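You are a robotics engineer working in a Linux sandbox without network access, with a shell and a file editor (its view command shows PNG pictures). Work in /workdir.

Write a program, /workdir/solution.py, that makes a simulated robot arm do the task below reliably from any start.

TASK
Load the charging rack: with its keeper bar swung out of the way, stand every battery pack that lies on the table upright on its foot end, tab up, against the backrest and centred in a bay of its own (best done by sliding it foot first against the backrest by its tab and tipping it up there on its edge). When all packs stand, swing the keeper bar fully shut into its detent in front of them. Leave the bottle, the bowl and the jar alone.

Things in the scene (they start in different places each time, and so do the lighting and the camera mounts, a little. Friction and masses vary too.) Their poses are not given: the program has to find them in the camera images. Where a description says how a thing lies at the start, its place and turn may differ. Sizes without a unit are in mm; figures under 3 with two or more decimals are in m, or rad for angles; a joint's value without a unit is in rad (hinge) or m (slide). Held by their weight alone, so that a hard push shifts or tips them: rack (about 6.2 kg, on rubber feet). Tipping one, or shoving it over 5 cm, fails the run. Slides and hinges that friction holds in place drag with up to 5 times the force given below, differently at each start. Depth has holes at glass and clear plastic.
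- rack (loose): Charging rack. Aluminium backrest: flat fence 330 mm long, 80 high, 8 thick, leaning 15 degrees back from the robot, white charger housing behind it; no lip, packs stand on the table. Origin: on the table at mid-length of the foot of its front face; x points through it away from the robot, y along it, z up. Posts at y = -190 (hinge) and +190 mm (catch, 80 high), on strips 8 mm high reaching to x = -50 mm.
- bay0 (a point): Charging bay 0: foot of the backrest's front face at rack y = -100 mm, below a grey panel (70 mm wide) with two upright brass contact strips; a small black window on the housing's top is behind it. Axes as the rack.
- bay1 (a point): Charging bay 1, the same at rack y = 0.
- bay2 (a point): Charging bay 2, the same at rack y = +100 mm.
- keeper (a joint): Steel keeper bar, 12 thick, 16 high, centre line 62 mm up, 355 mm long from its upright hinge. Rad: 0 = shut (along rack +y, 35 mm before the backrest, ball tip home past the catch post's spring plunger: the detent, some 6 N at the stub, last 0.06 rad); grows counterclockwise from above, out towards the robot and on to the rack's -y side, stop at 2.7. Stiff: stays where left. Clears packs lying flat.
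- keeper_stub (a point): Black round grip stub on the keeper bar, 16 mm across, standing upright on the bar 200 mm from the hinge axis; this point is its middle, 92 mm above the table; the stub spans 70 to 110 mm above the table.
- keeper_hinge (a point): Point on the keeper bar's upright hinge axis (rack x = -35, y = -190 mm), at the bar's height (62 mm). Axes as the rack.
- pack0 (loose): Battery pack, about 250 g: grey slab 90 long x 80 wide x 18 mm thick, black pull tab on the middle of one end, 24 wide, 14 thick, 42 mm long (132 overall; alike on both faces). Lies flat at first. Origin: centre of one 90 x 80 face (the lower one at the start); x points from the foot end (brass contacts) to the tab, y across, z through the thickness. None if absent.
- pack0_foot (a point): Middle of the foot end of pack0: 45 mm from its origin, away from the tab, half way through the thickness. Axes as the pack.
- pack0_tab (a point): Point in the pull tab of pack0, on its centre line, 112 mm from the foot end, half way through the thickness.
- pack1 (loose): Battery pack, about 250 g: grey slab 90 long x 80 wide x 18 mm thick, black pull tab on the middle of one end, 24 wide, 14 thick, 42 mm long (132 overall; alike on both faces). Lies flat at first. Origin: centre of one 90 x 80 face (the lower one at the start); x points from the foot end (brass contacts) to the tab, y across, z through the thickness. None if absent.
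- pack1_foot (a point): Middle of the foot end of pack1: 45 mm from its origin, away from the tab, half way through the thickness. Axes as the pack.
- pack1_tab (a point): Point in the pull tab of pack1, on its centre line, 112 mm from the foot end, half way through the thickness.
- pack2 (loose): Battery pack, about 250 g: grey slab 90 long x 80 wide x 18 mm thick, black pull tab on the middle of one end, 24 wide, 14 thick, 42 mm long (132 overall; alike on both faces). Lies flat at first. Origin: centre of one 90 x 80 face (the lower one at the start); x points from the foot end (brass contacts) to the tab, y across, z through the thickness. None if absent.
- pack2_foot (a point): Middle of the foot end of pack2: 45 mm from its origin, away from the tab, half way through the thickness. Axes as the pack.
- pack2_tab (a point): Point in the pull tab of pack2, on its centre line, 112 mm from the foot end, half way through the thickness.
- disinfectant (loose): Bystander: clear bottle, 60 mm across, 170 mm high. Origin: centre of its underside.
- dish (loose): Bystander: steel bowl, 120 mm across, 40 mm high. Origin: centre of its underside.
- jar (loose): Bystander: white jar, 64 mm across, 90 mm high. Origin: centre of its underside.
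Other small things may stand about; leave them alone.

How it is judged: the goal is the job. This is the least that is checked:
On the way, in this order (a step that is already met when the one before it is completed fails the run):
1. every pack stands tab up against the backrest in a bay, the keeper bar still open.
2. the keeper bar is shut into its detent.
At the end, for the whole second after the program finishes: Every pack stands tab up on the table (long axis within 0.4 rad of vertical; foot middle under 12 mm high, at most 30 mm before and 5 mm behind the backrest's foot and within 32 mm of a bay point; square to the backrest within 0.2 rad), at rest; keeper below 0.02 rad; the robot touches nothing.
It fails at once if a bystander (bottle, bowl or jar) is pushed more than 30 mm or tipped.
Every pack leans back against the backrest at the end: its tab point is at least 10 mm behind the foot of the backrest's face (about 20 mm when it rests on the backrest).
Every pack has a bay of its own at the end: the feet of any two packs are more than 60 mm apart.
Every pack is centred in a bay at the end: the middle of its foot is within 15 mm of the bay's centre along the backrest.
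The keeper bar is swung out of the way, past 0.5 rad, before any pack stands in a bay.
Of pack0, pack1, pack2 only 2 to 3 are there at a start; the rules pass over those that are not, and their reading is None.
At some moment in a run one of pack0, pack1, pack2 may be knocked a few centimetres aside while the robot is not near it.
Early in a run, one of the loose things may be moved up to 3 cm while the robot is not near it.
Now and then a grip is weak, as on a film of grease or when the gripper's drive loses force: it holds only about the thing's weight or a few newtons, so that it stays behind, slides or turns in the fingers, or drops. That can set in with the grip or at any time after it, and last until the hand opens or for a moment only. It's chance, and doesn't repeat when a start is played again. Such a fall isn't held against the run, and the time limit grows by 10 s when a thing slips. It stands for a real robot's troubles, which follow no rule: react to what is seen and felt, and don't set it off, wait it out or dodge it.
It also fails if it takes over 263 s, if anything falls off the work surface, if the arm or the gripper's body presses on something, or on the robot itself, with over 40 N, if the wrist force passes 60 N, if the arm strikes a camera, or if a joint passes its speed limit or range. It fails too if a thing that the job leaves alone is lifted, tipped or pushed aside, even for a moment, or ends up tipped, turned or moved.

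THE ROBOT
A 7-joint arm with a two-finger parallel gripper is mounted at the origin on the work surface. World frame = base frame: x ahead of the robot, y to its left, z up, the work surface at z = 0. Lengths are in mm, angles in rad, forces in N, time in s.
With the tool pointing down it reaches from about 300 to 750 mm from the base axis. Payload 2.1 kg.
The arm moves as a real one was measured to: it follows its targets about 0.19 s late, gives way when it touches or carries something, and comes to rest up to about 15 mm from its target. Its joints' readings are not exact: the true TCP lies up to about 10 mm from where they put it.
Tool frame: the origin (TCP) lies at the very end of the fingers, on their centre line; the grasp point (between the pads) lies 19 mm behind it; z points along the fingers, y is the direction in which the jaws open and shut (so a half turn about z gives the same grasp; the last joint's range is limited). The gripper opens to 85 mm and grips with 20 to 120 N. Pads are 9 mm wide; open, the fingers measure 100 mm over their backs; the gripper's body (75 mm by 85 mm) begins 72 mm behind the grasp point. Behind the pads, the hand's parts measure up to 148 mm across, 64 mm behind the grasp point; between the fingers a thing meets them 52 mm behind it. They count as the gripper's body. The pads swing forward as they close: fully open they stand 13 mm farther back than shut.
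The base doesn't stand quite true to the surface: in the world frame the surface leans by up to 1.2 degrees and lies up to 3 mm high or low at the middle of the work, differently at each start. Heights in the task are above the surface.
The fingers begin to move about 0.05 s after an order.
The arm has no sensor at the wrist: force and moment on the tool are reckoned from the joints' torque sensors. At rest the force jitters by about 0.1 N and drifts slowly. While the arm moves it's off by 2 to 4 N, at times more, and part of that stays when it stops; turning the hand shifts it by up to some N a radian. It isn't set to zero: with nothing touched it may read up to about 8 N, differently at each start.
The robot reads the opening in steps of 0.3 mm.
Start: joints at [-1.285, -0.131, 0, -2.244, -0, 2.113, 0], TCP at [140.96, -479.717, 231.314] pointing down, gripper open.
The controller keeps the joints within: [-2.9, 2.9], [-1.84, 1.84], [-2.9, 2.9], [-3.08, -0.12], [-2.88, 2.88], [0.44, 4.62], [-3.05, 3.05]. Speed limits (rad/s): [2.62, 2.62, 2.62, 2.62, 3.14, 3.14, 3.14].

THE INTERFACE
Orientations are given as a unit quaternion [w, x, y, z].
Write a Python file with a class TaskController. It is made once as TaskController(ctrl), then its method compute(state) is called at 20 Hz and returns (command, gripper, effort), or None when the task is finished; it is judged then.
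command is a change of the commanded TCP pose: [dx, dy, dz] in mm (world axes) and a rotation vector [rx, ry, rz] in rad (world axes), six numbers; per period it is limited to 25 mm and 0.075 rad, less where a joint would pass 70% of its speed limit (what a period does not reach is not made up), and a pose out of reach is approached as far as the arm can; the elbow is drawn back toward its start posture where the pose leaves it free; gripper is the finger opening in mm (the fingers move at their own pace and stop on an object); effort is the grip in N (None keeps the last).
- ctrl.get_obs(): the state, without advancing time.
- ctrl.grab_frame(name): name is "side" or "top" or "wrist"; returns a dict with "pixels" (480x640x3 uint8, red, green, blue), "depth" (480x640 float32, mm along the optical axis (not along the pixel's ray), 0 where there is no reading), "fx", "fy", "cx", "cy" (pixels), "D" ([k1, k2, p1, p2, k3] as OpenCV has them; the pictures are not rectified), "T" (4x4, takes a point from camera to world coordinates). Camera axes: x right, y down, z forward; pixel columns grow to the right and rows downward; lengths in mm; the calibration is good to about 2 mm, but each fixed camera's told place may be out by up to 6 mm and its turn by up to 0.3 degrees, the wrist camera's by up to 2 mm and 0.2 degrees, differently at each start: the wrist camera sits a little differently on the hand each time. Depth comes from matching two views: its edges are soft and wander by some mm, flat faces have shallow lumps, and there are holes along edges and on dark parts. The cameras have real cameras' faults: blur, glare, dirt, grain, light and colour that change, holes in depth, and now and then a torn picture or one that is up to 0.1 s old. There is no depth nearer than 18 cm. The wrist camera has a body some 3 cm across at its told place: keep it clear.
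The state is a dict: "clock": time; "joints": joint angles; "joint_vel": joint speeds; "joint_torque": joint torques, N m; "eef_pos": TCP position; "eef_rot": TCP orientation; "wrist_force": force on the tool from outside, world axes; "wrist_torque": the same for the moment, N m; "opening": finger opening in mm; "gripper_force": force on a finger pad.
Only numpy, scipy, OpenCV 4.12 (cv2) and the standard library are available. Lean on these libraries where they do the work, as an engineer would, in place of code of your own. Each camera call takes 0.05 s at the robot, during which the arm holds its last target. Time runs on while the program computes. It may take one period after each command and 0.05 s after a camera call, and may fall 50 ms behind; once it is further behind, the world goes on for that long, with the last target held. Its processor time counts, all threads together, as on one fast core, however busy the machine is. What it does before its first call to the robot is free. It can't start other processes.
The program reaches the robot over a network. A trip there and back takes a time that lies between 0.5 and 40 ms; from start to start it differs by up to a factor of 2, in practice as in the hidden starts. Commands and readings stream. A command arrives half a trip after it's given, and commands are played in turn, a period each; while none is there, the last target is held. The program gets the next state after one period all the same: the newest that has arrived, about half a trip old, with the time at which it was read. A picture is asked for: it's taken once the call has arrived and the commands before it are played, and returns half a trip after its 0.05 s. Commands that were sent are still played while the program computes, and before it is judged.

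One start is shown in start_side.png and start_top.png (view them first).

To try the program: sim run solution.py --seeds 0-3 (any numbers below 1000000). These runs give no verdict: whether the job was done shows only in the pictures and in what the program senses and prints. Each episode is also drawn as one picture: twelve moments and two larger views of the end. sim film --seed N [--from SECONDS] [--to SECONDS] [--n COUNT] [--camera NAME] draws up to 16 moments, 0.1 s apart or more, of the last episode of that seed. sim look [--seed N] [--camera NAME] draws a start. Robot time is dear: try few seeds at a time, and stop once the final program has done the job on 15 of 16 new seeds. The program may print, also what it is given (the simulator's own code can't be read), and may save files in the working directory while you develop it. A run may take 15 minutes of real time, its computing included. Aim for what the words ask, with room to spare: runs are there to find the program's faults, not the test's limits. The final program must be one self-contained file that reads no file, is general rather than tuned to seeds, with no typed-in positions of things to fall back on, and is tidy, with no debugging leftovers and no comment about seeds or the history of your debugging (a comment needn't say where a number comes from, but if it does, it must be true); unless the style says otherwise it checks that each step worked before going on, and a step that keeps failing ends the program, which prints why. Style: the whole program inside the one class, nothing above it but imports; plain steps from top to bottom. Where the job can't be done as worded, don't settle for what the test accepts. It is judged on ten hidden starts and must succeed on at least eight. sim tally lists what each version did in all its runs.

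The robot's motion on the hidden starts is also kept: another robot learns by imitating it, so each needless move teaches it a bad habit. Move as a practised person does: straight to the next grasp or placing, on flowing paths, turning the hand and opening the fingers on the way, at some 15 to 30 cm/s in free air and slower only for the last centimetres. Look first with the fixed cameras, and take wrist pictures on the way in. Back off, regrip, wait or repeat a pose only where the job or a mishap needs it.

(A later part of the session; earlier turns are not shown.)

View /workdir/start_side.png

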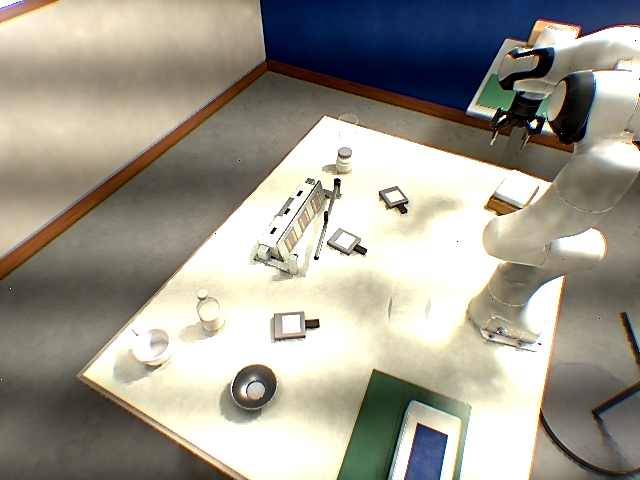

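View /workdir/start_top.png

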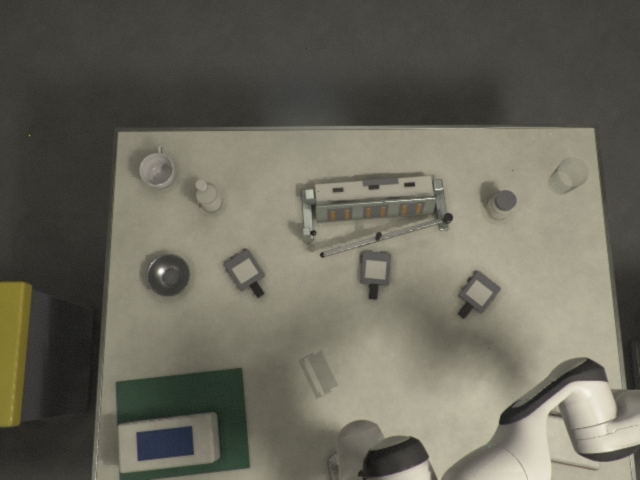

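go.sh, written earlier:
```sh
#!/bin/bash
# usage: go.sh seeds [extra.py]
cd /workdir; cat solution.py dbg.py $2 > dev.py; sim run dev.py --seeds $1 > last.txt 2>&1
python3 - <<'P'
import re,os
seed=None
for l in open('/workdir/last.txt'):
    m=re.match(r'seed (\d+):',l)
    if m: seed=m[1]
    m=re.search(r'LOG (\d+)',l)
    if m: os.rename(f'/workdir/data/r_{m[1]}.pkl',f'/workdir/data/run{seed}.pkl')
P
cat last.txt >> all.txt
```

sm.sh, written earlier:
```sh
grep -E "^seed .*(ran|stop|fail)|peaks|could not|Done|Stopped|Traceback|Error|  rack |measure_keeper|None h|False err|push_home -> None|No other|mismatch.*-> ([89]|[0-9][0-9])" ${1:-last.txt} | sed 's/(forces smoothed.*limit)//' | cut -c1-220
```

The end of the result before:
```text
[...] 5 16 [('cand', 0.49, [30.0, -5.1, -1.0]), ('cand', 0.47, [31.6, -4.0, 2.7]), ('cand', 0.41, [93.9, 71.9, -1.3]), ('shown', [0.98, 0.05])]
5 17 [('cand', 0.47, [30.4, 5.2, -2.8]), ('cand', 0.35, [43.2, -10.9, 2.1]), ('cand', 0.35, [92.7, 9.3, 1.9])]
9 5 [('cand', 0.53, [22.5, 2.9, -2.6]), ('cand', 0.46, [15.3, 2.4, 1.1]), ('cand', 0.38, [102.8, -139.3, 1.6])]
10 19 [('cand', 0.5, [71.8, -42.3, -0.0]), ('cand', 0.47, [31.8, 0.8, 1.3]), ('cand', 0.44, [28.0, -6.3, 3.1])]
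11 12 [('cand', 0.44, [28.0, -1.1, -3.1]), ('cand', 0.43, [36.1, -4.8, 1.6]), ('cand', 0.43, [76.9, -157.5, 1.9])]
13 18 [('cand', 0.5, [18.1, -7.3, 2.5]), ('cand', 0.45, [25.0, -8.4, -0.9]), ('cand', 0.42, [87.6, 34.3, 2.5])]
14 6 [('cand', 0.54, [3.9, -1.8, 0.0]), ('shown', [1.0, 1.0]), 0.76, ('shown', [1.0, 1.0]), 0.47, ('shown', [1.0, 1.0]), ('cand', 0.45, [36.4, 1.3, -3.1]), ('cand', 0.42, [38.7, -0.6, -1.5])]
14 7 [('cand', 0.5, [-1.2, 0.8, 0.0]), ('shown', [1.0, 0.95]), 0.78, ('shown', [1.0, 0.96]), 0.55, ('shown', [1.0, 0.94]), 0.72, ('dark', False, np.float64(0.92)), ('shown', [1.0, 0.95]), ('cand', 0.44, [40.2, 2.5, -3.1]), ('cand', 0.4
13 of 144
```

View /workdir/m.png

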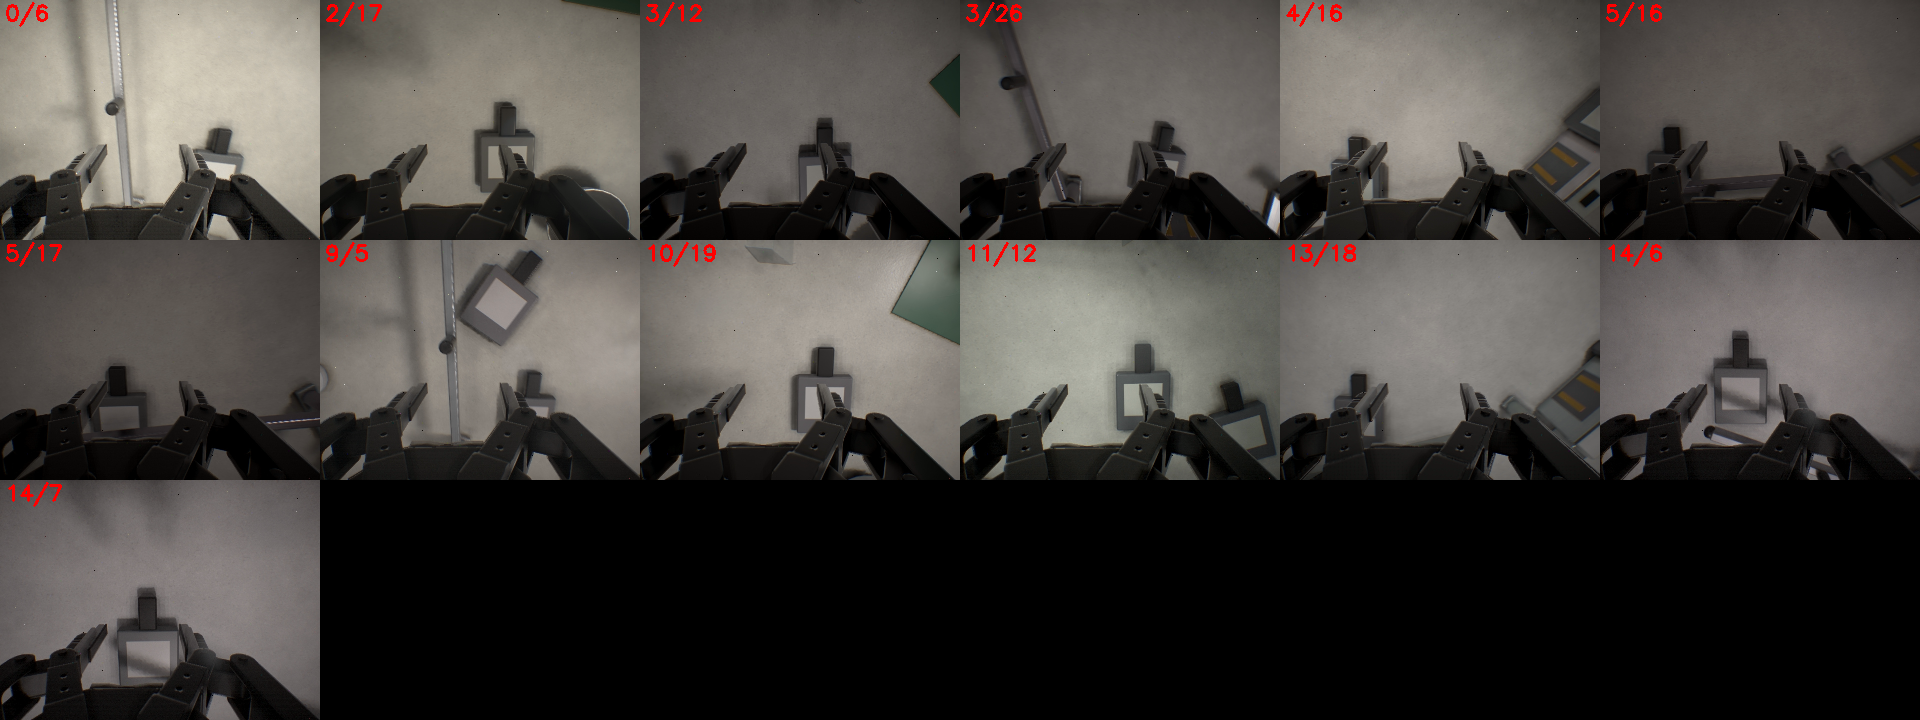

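```bash
cd /workdir && cat -n solution.py | sed -n 1,520p
```

```bash
cd /workdir && cat -n solution.py | sed -n 520,1000p
```

```bash
cd /workdir && cat t9.py t8.py t7.py t6.py t1.py dbg.py go.sh sm.sh u.py ed.py; ls; ls data
```

```text
     1	import itertools
     2	from collections import deque
     3	from types import SimpleNamespace
     4	
     5	import cv2
     6	import numpy as np
     7	from scipy import ndimage
     8	from scipy.interpolate import BPoly
     9	from scipy.spatial.transform import Rotation
    10	
    11	
    12	class TaskController:
    13	    """Loads the charging rack: open the keeper, slide and tip up every pack, shut the keeper.
    14	
    15	    Units are mm, rad, N and s. A hand pose is (x, y, z, yaw, lean); the jaws close across the
    16	    yaw direction, and a positive lean tilts the fingers forward. A place on the table is
    17	    (x, y, yaw). A lying pack's place is its grip point, heading from the tab to the foot.
    18	    Steps that take time are generators, which yield one command a period.
    19	    """
    20	
    21	    PERIOD = 0.05
    22	    LAG = 0.28                      # from giving a target to reading that the arm is there
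    23	    GAIN = 4.0                      # 1/s, of the correction for the arm's sag and friction
    24	    AIR_SPEED, SLIDE_SPEED, TIP_SPEED, PUSH_SPEED = 280.0, 190.0, 120.0, 40.0
    25	    OPENING = 60.0
    26	    PACK_GRIP, STUB_GRIP = 20.0, 40.0   # the tab must be able to pivot between the pads
    27	    FORCE_LIMIT = 42.0
    28	    TRIES = 5
    29	
    30	    BACK_LEAN = np.radians(15)
    31	    BAYS = (-100.0, 0.0, 100.0)
    32	    HINGE = np.array([-35.0, -190.0])
    33	    STUB_RADIUS, BAR_LENGTH, STUB_GRIP_HEIGHT = 200.0, 355.0, 84.0
    34	    THICK = 18.0
    35	    REACH = 124.0                   # foot to grip point; further in, the pads roll off the tab as it pivots
    36	    UPRIGHT_REACH = 108.0           # foot to fingertips, when a standing pack is gripped
    37	    TIP_HEIGHT = 1.5                # of the fingertips when they grip a lying tab
    38	    PRESS = 6.0                     # how far the soft arm is aimed into the corner while tipping
    39	    CREEP = 5.0                     # how far the fingertips get ahead of the tab as it pivots
    40	    CELL, MIDDLE = 4.0, 60.0        # search grid for packs; from the grip point to a pattern's middle
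    41	
    42	    def __init__(self, ctrl):
    43	        self.ctrl = ctrl
    44	        self.rays = {}
    45	        self.state = None
    46	        self.opening, self.effort, self.width = self.OPENING, self.PACK_GRIP, 0.0
    47	        self.rack = None            # place of the rack, as the arm finds it
    48	        self.rack_top = None        # place of the rack, as the top camera finds it
    49	        self.top_shift = np.zeros(2)    # from the top camera's told place to where the arm has it
    50	        self.aligned = False
    51	        self.rack_sure = False      # the wrist camera has seen the rack where it is now
    52	        self.sightings = []         # of the rack, on the way to the stub
    53	        self.table = None           # z = table . (x, y, 1)
    54	        self.rack_z = 0.0
    55	        self.keeper, self.shut = 0.0, False
    56	        self.alarm, self.watchful = False, True     # about standing packs that seem disturbed
    57	        self.lying, self.standing = [], []
    58	        self.count = 0
    59	        self.clutter = np.zeros((0, 3))
    60	        self.failures = {}
    61	        self.yaws = np.arange(-np.pi, np.pi, np.pi / 12)
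    62	        self.patterns = [self.pack_pattern(yaw) for yaw in self.yaws]
    63	        self.job = self.run()
    64	
    65	    def compute(self, state):
    66	        self.state = state
    67	        try:
    68	            return next(self.job, None)
    69	        except RuntimeError as reason:
    70	            print("Stopped:", reason)
    71	            return None
    72	
    73	    # ------------------------------------------------------------------ the job
    74	
    75	    def run(self):
    76	        self.start_arm()
    77	        self.first_survey()
    78	        while True:
    79	            crooked = [pack for pack in self.standing if not self.well_placed(pack)]
    80	            unfinished = self.lying or crooked or len(self.standing) < self.count
    81	            if unfinished and self.keeper < min(self.keeper_goal(room=75), self.keeper_goal() - 0.2):
    82	                name, step = "open the keeper", self.open_keeper()
    83	            elif not self.rack_sure:
    84	                name, step = "see the rack", self.inspect_rack()
    85	            elif crooked:
    86	                name, step = "straighten a pack", self.straighten(crooked[0])
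    87	            elif self.lying:
    88	                name, step = "load a pack", self.load_pack()
    89	            elif unfinished:
    90	                name, step = "find every pack", self.search_packs()
    91	            elif not self.shut:
    92	                name, step = "shut the keeper", self.shut_keeper()
    93	            else:
    94	                print(f"Done: {len(self.standing)} packs stand in their bays and the keeper is shut.")
    95	                return
    96	            if (yield from step):
    97	                self.failures[name] = 0
    98	                continue
    99	            self.failures[name] = self.failures.get(name, 0) + 1
   100	            print(f"{self.state['clock']:.1f} s: could not {name}")
   101	            if self.failures[name] == self.TRIES:
   102	                raise RuntimeError(f"could not {name} in {self.TRIES} tries")
   103	
   104	    def first_survey(self):
   105	        """Find the table, the rack, the keeper, the packs and the clutter with the fixed cameras."""
   106	        for camera, other in (("top", "side"), ("top", "side"), ("side", "top")) * 2:
   107	            view = self.look(camera)
   108	            rack = view and self.fit_rack(view, self.find_rack(view))
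   109	            keeper = None if rack is None else self.find_keeper(view, rack)
   110	            if keeper is not None:
   111	                break
   112	        else:
   113	            raise RuntimeError("the fixed cameras do not show the rack and its keeper")
   114	        self.table, self.rack, self.rack_top, self.keeper = view.table, rack, rack.copy(), keeper
   115	        self.rack_z = self.table_z(rack)
   116	        self.lying = self.find_packs(view)
   117	        if len(self.lying) < len(self.BAYS):
   118	            self.lying = self.merge(self.lying, self.find_packs(self.look(other)))
   119	        self.count = int(np.clip(len(self.lying), 2, 3))
   120	        self.clutter = self.find_clutter(view)
   121	
   122	    def open_keeper(self):
   123	        """Swing the keeper clear of the packs, then look at the table that it uncovered."""
   124	        self.shut = False
   125	        expected = self.stub_pose(self.keeper)
   126	        if not (yield from self.grip_stub()):
   127	            return False
   128	        if not self.rack_sure and not self.failures:            # the stub alone has to place the rack
   129	            self.rack[:2] += (self.pose - expected)[:2]
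   130	            self.rack_z += (self.pose - expected)[2]
   131	            self.keeper, self.rack_sure = self.keeper_angle(self.pose), True
   132	        self.align_top()
   133	        swung = yield from self.swing(self.keeper_goal())
   134	        yield from self.release()
   135	        if swung:
   136	            self.survey()
   137	        return swung
   138	
   139	    def load_pack(self):
   140	        """Slide the next pack to its bay, tip it up and check that it stands."""
   141	        index, bay = self.choose_pack()
   142	        pack = self.lying.pop(index)
   143	        goal = np.array([*pack[:2], self.table_z(pack) + self.TIP_HEIGHT, pack[2], 0.0])
   144	        fresh = self.sight_pack(goal, "top") if self.standing else None
   145	        goal, arrived = yield from self.approach(goal if fresh is None else fresh, self.sight_pack)
   146	        if goal is None:
   147	            x, y, yaw = self.to_world(pack, [90, 0, 0])
   148	            yield from self.travel(np.array([x, y, self.table_z(pack) + 240, yaw, 0.0]))
   149	            self.lying = self.merge(self.find_packs(self.look("wrist")), self.lying)
   150	            return False
   151	        if self.standing:
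   152	            self.watch_rack(self.look("top"), self.rack_top)
   153	        if self.alarm or not arrived:
   154	            self.lying.append(goal[[0, 1, 3]])
   155	            return self.alarm
   156	        gripped = yield from self.grip(24.0, self.PACK_GRIP)
   157	        reach = self.REACH - self.to_local(goal[[0, 1, 3]], self.state["eef_pos"][:2])[0]
   158	        if not (gripped and (yield from self.slide(bay))):
   159	            self.lying.append(np.array([*self.state["eef_pos"][:2], self.pose[3]]))
   160	            yield from self.release()
   161	            return False
   162	        corner = yield from self.push_home(reach)
   163	        upright = corner is not None and (yield from self.tip_up(corner, bay, reach))
   164	        yield from self.release()
   165	        self.rack_sure = upright and (yield from self.check_bay(bay))
   166	        return self.rack_sure
   167	
   168	    def straighten(self, pack):
   169	        """Take a standing pack by its tab, lift it to the middle of its bay and lean it back."""
   170	        bay, carry_lean = self.bay_for(pack), 0.2
   171	
   172	        def grasp(pack):
   173	            lean = 0.1 + max(0, carry_lean - pack.lean)
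   174	            forward = self.UPRIGHT_REACH * np.sin(pack.lean) + 6 * np.sin(pack.lean + lean)
   175	            height = self.UPRIGHT_REACH * np.cos(pack.lean) + self.THICK / 2 * abs(np.sin(pack.lean))
   176	            x, y, yaw = self.to_world(self.rack, self.to_world([pack.x, pack.y, pack.yaw], [forward, 0, 0]))
   177	            return np.array([x, y, self.rack_z + height, yaw, lean])
   178	
   179	        def sight(_):
   180	            nonlocal pack
   181	            seen = self.see_bay(pack.y, span=60)
   182	            pack = seen or pack
   183	            return seen and grasp(seen)
   184	
   185	        goal, arrived = yield from self.approach(grasp(pack), sight)
   186	        held = arrived and (yield from self.grip(24.0, 2.5 * self.PACK_GRIP))
   187	        if held:
   188	            lean = goal[4] + pack.lean - carry_lean             # turning the hand swings the foot in
   189	            rest = self.tab_pose(0.0, bay, np.pi / 2 + self.BACK_LEAN, self.UPRIGHT_REACH + 5, lean)
   190	            clear = np.array([*(-20 * self.ahead() + [0, 0, 24]), 0, 0])
   191	            yield from self.move([goal, goal + clear * [0.5, 0.5, 1.5, 0, 0], rest + clear], self.TIP_SPEED)
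   192	            yield from self.settle(8.0)
   193	            self.effort = self.PACK_GRIP
   194	            yield from self.move([rest + clear, rest + clear * [0.6, 0.6, 0.1, 0, 0],
   195	                                  rest + [*(6 * self.ahead()), 0, 0]], self.PUSH_SPEED)
   196	            held = yield from self.lean_back(bay)
   197	        yield from self.release()
   198	        self.rack_sure = held and (yield from self.check_bay(bay))
   199	        return self.rack_sure and any(abs(p.y - bay) < 50 and self.well_placed(p) for p in self.standing)
   200	
   201	    def check_bay(self, bay):
   202	        """See whether the pack just let go stands, giving it time if it is still sinking back."""
   203	        for _ in range(3):
   204	            pack = self.see_bay(bay)
   205	            if pack is not None and self.well_placed(pack):
   206	                break
   207	            yield from self.hold(4)
   208	        return pack is not None
   209	
   210	    def inspect_rack(self):
   211	        """Hover in front of the rack and see where it is and what stands in it or lies before it."""
   212	        x, y, yaw = self.to_world(self.rack, [-50, 0, 0])
   213	        yield from self.travel(np.array([x, y, self.rack_z + 185, yaw, 0.1]))
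   214	        view = self.look("wrist")
   215	        for _ in range(12):                     # until no pack is rocking on its foot any more
   216	            before = self.standing
   217	            self.rack_sure = self.measure_rack(view, [pack.y for pack in before])
   218	            if self.rack_sure:
   219	                self.standing = self.find_standing(view)
   220	                still = len(before) == len(self.standing) and all(
   221	                    abs(a.lean - b.lean) < 0.015 for a, b in zip(before, self.standing))
   222	                if still or all(pack.lean > 0.23 for pack in self.standing):
   223	                    break
   224	            yield from self.hold(4)
   225	            view = self.look("wrist")
   226	        if not self.rack_sure:
   227	            yield from self.search_packs()
   228	            return False
   229	        self.align_top()
   230	        self.lying = self.merge(self.find_packs(view), self.lying)
   231	        angle = self.measure_keeper(view) if self.keeper < 0.5 else None
   232	        if angle is not None:
   233	            self.keeper, self.shut = angle, angle < 0.022
   234	        if self.alarm and not self.lying_near_rack() and all(map(self.well_placed, self.standing)):
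   235	            self.watchful = False               # a false alarm must not come again and again
   236	        self.alarm = False
   237	        return True
   238	
   239	    def search_packs(self):
   240	        """Take the hand to the open keeper's side, out of the fixed cameras' way, and look with all cameras."""
   241	        yield from self.travel(self.stub_pose(2.6) + [0, 0, 110, 0, 0])
   242	        self.lying = []
   243	        self.survey()
   244	        for camera in ("side", "wrist"):
   245	            self.lying = self.merge(self.lying, self.find_packs(self.look(camera)))
   246	        if not self.lying:
   247	            self.rack_sure = False
   248	            if self.failures.get("find every pack", 0) >= 1 and len(self.standing) >= 2:
   249	                print("No other pack is to be seen on the table.")
   250	                self.count = len(self.standing)
   251	        return bool(self.lying)
   252	
   253	    def shut_keeper(self):
   254	        """Check the loaded rack, swing the keeper into its detent, and see from above that all is in place."""
   255	        if not (yield from self.grip_stub(check=self.keeper > 1.5)):
   256	            return bool(self.lying) or self.alarm
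   257	        swung = yield from self.swing(0.0)
   258	        if swung:
   259	            yield from self.press_home()
   260	        yield from self.release(34.0)
   261	        if swung:
   262	            self.rack_sure = False
   263	            yield from self.inspect_rack()
   264	        return self.shut
   265	
   266	    # ------------------------------------------------------------------ handling
   267	
   268	    def grip_stub(self, check=False):
   269	        """Grip the keeper's stub, unless a last check of the table shows that there is still work to do."""
< truncated lines 270-274 >
...lf.look("wrist")
   275	            angle = view and self.find_keeper(view, self.rack)
   276	            self.keeper = self.keeper if angle is None else angle
   277	            return False
   278	        if check:
   279	            self.survey()
   280	            if self.lying or self.alarm:
   281	                return False
   282	        if (yield from self.grip(16.0, self.STUB_GRIP)):
   283	            return True
   284	        yield from self.release()
   285	        return False
   286	
   287	    def swing(self, angle):
   288	        """Carry the stub round the hinge, letting the bar decide the radius and the height."""
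   289	        path = np.array([self.stub_pose(a) for a in np.linspace(self.keeper, angle, 80)])
   290	        path += np.outer(np.linspace(1, 0, 80), self.pose - path[0])
   291	        poses = [pose for pose, _ in self.pace(path, self.AIR_SPEED, end_speed=0 if angle else self.PUSH_SPEED)]
   292	        give = 0.0
   293	        for pose in poses + ([poses[-1]] * 12 if angle else []):
   294	            inward = np.array([np.cos(pose[3]), np.sin(pose[3]), 0, 0, 0])
   295	            self.bias[:2] = self.to_world([0, 0, pose[3]], [0, self.to_local([0, 0, self.pose[3]], self.bias[:2])[1]])
   296	            yield from self.step(pose + give * inward, soft=[inward[:3], [0, 0, 1]])
   297	            self.keeper, radius = map(float, self.polar(self.rack, self.state["eef_pos"]))
   298	            give += 0.12 * (np.clip(self.polar(self.rack, pose)[1] - radius, -18, 18) - give)
   299	            if not self.holding():
   300	                return False
   301	            if pose is poses[-1] and angle and self.keeper > angle - 0.05:
   302	                break
   303	        return not angle or self.keeper > angle - 0.2
   304	
   305	    def press_home(self):
   306	        """Push the stub on until the bar has snapped past the detent, or as hard as the rack allows."""
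   307	        limit = min(24 + 5 * self.failures.get("shut the keeper", 0), 36)
   308	        places, met = [], np.inf
   309	        while self.holding() and len(places) < 60:
   310	            yield from self.push(soft=np.eye(3))
   311	            force = -self.force() @ self.ahead()
   312	            places.append(self.state["eef_pos"] @ self.ahead())
   313	            stalled = len(places) > 2 and places[-1] - places[-3] < 1.5
   314	            if stalled and force > 5:
   315	                met = min(met, places[-1])
   316	            if stalled and (force > limit or (force > 8 and places[-1] > met + 9)):
   317	                break
   318	        self.keeper = max(0.0, self.keeper_angle(self.state["eef_pos"]))
   319	
   320	    def slide(self, bay):
   321	        """Slide the pack on its foot edge until it points into the bay."""
   322	        start = np.array([*self.pose[:2], self.pose[3]])
   323	        places, _ = self.plan_slide(start, bay, self.lying)
   324	        share = np.linspace(0, 1, len(places))
   325	        gone = np.r_[0, np.cumsum(np.linalg.norm(np.diff(places[:, :2], axis=0), axis=1))]
   326	        heights = self.pose[2] + (self.rack_z + self.TIP_HEIGHT - self.pose[2]) * share + 9 * np.minimum(1, gone / 25)
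   327	        path = np.column_stack([places[:, :2], heights, places[:, 2], 0 * share])
   328	        for pose, _ in self.pace(path, self.SLIDE_SPEED, end_speed=self.PUSH_SPEED):
   329	            yield from self.step(pose)
   330	            if not self.holding():
   331	                return False
   332	        return True
   333	
   334	    def push_home(self, reach):
   335	        """Push the foot against the backrest; return the rack x at which it stopped, if that can be right."""
   336	        forces, feet = [], []
   337	        while self.holding() and len(feet) < 60:
   338	            yield from self.push(soft=self.ahead())
   339	            feet.append(self.to_local(self.rack, self.state["eef_pos"][:2])[0] + reach)
   340	            forces.append(-self.force() @ self.ahead())
   341	            if len(feet) > 4 and feet[-1] - feet[-3] < 1.5 and forces[-1] - min(forces) > 2.5:
   342	                return feet[-1] if feet[-1] > -12 else None
   343	            if feet[-1] > 16:
   344	                break
   345	        return None
   346	
   347	    def tab_pose(self, corner, bay, angle, reach, lean):
   348	        """Hand poses that hold a pack, its foot in the corner under the backrest, at angles to the table."""
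   349	        sin, cos = np.sin(angle), np.cos(angle)
   350	        upper_edge = self.THICK * np.maximum(cos, 0)
   351	        lower_edge = np.minimum(0, upper_edge * np.tan(self.BACK_LEAN) - self.THICK * sin)
   352	        x = corner + lower_edge + self.THICK / 2 * sin - reach * cos + 5 * np.sin(lean)
   353	        z = self.THICK / 2 * np.abs(cos) + reach * sin - 5 * np.cos(lean)
   354	        x, y, yaw = self.to_world(self.rack, np.stack([x, bay + 0 * x, 0 * x], axis=-1)).T
   355	        return np.stack([x, y, self.rack_z + z, yaw, lean + 0 * x], axis=-1)
   356	
   357	    def tip_up(self, corner, bay, reach):
   358	        """Lead the tab along its arc while it pivots between the pads.
   359	
   360	        The foot is pressed into the corner at first, but not past upright, where it would skid out.
   361	        """
   362	        angle = np.linspace(0.08, np.pi / 2 + self.BACK_LEAN + 0.08, 80)
   363	        press = self.PRESS * (1 - self.ease(angle, 0.9, 1.6))
   364	        path = self.tab_pose(corner, bay, angle, reach - press, 0.0)
   365	        path[:, :3] += np.outer(self.ease(angle, 0.8, 1.9), self.CREEP * self.ahead())
   366	        self.absorb_bias(self.ahead())
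   367	        path += np.outer(1 - self.ease(angle, 0.08, 0.25), self.pose - path[0])
   368	        for pose, _ in self.pace(path, self.TIP_SPEED, end_speed=self.PUSH_SPEED):
   369	            yield from self.step(pose, soft=[self.ahead(), [0, 0, 1]])
   370	            if not self.holding():
   371	                return False
   372	        return (yield from self.lean_back(bay))
   373	
   374	    def lean_back(self, bay):
   375	        """See that the pack in the fingers rests on the backrest, and push it on if it does not yet."""
   376	        for _ in range(3):
   377	            yield from self.hold(5, soft=[self.ahead(), [0, 0, 1]])
   378	            pack = self.see_bay(bay)
   379	            if not self.holding():
   380	                return False
   381	            if pack is not None and pack.lean > self.BACK_LEAN - 0.045:
   382	                break
   383	            short = 4.0 if pack is None else min(25.0, (self.BACK_LEAN - pack.lean) * self.REACH + 2)
   384	            for _ in range(round(short / (self.PUSH_SPEED * self.PERIOD))):
   385	                yield from self.push(soft=[self.ahead(), [0, 0, 1]])
   386	        return self.holding()
   387	
   388	    def grip(self, width, effort):
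   389	        self.force_zero = self.state["wrist_force"].copy()
   390	        self.opening, self.effort, self.width = 0.0, effort, width
   391	        before = np.inf
   392	        for _ in range(24):
   393	            yield from self.step(self.pose, soft=np.eye(3) if before < width + 15 else None)
   394	            if self.state["opening"] < width + 8 and abs(before - self.state["opening"]) < 0.4:
   395	                break
   396	            before = self.state["opening"]
   397	        return width - 5 < self.state["opening"] < width + 2
   398	
   399	    def holding(self):
   400	        return 8 < self.state["opening"] < self.width + 4 and np.linalg.norm(self.force()) < self.FORCE_LIMIT
   401	
   402	    def release(self, opening=OPENING):
   403	        """Take a heavy load off the fingers, then open them."""
   404	        self.absorb_bias(np.eye(3)[:2])
   405	        start = self.pose.copy()
   406	        strain = (start - [*self.state["eef_pos"], 0, 0]) * [1, 1, 1, 0, 0]
   407	        excess = max(0, np.linalg.norm(strain) - 5)
   408	        for back in np.linspace(0, excess, int(np.ceil(excess / 7)) + 1)[1:]:
   409	            yield from self.step(start - strain * back / np.linalg.norm(strain), soft=np.eye(3))
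   410	        self.opening = opening
   411	        for _ in range(16):
   412	            yield from self.step(self.pose, soft=np.eye(3))
   413	            if self.state["opening"] > min(opening - 3, self.width + 16):
   414	                break
   415	
   416	    # ------------------------------------------------------------------ planning
   417	
   418	    def stub_pose(self, angle):
   419	        stub = self.HINGE + self.STUB_RADIUS * np.array([-np.sin(angle), np.cos(angle)])
   420	        x, y, yaw = self.to_world(self.rack, [*stub, angle - np.pi / 2])
   421	        z = self.rack_z + self.table_z([x, y]) - self.table_z(self.rack) + self.STUB_GRIP_HEIGHT
   422	        return np.array([x, y, z, yaw, 0.0])
   423	
   424	    def polar(self, rack, xy):
   425	        """Keeper angle and distance from the hinge of points on the table."""
   426	        offset = self.to_local(rack, np.asarray(xy)[..., :2]) - self.HINGE
   427	        angle = np.arctan2(-offset[..., 0], offset[..., 1])
   428	        return np.where(angle < -1.5, angle + 2 * np.pi, angle), np.linalg.norm(offset, axis=-1)
   429	
   430	    def keeper_angle(self, point):
   431	        return float(self.polar(self.rack, point)[0])
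   432	
   433	    def keeper_goal(self, room=125):
   434	        """The least opening that leaves the hand room at every lying pack and at every bay."""
   435	        goal = 1.85
   436	        for pack in self.lying:
   437	            angle, radius = self.polar(self.rack, pack)
   438	            goal = max(goal, angle + np.arcsin(min(1.0, room / radius)))
   439	        limit = 2.65
   440	        angle, radius = self.polar(self.rack, self.clutter[self.clutter[:, 2] > 45])
   441	        blocking = (radius < self.BAR_LENGTH + 20) & (angle > 1.5)
   442	        if blocking.sum() > 10:
   443	            limit = min(limit, np.sort((angle - 35 / radius)[blocking])[10])
   444	        return min(goal, limit)
   445	
   446	    def well_placed(self, pack):
   447	        off_centre = min(abs(pack.y - bay) for bay in self.BAYS)
   448	        return off_centre < (11 if self.shut else 9) and abs(pack.yaw) < 0.12 and 0.21 < pack.lean < 0.35
   449	
   450	    def bay_for(self, pack):
   451	        """The bay of a standing pack, when all are shared out in their order along the rack."""
   452	        packs = sorted(self.standing, key=lambda p: p.y)
   453	        bays = min(itertools.combinations(self.BAYS, len(packs)),
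   454	                   key=lambda bays: sum((p.y - bay) ** 2 for p, bay in zip(packs, bays)))
   455	        return next(bay for p, bay in zip(packs, bays) if p is pack)
   456	
   457	    def choose_pack(self):
   458	        """Share out the free bays from left to right, and take first the pack with the easiest way."""
   459	        taken = [self.bay_for(pack) for pack in self.standing]
   460	        free = [bay for bay in self.BAYS if bay not in taken]
   461	        if not free:
   462	            raise RuntimeError("a pack is left over but no bay is free")
   463	        sides = [self.to_local(self.rack, pack)[1] for pack in self.lying]
   464	        order = np.argsort(sides)[:len(free)]
   465	        bays = min(itertools.combinations(free, len(order)),
   466	                   key=lambda bays: sum((sides[i] - bay) ** 2 for i, bay in zip(order, bays)))
   467	
   468	        def cost(choice):
   469	            index, bay = choice
   470	            others = self.lying[:index] + self.lying[index + 1:]
   471	            way = np.linalg.norm(self.lying[index][:2] - self.pose[:2])
   472	            return self.plan_slide(self.lying[index], bay, others)[1] + way
   473	
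   474	        return min(zip(order, bays), key=cost)
   475	
   476	    def plan_slide(self, pack, bay, others):
   477	        """Pick the shortest clear curve to the mouth of a bay; return its places and its crowding."""
   478	        cell, origin = 4.0, np.array([-520.0, -720.0])
   479	        free = np.ones((160, 360), np.uint8)
   480	
   481	        def block(place, x0, x1, half):
   482	            corners = self.to_world(place, [[x0, -half], [x0, half], [x1, half], [x1, -half]])
   483	            cv2.fillConvexPoly(free, np.round((corners - origin) / cell)[:, ::-1].astype(np.int32), 0)
   484	
   485	        block([0, -190, 0], -52, 90, 16)
   486	        block([0, 197, 0], -62, 90, 22)
   487	        block([0, 0, 0], 12, 90, 190)
   488	        for other in self.standing:
   489	            block([other.x, other.y, other.yaw], -10, 20, 36)
   490	        for other in others:
   491	            block(self.to_local(self.rack, other), self.REACH - 90, self.REACH, 40)
   492	            block(self.to_local(self.rack, other), self.REACH - 132, self.REACH - 90, 12)
   493	        cells = np.round((self.to_local(self.rack, self.clutter[:, :2]) - origin) / cell).astype(int)
   494	        cells = cells[((cells >= 0) & (cells < free.shape)).all(axis=1)]
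   495	        free[cells[:, 0], cells[:, 1]] = 0
   496	        room = cv2.distanceTransform(free, cv2.DIST_L2, 3) * cell
   497	
   498	        start = self.to_local(self.rack, pack)
   499	        end = np.array([-self.REACH - 16, bay])
   500	        if abs(start[1] - bay) < 5 and abs(start[2]) < 0.1:
   501	            end[0] = max(end[0], start[0] + 1)
   502	        share = np.linspace(0, 1, 32)
   503	        weights = BPoly(np.eye(4)[:, None], [0, 1])(share)
   504	        gap = end - start[:2]
   505	        curves = []
   506	        for back, across, run_in, turned in itertools.product(
   507	                (0, 40, 90, 150, 230), (0.0, 0.35), (0.15, 0.35, 0.7), (0.45, 0.85)):
   508	            first = start[:2] + [max(gap[0], 0) / 3 - back, gap[1] * across]
   509	            second = end - [run_in * np.linalg.norm(gap), 0]
   510	            curves.append(np.column_stack([weights @ [start[:2], first, second, end],
   511	                                           start[2] * (1 - self.ease(share, 0.0, turned))]))
   512	        curves = np.array(curves)
   513	        outline = np.array([[self.REACH - a, b] for a in (0, 30, 60, 90) for b in (-40, 40)]
   514	                           + [[self.REACH, -14], [self.REACH, 14], [-16, 0], [0, -24], [0, 24]])
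   515	        sin, cos = np.sin(curves[..., 2:]), np.cos(curves[..., 2:])
   516	        rows = (curves[..., :1] + cos * outline[:, 0] - sin * outline[:, 1] - origin[0]) / cell
   517	        columns = (curves[..., 1:2] + sin * outline[:, 0] + cos * outline[:, 1] - origin[1]) / cell
   518	        clearance = ndimage.map_coordinates(room, [rows, columns], order=1, mode="nearest").min(axis=2)
   519	        crowding = (np.maximum(0, 24 - clearance) ** 2).sum(axis=1)
   520	        legs = np.diff(curves[..., :2], axis=1)
```

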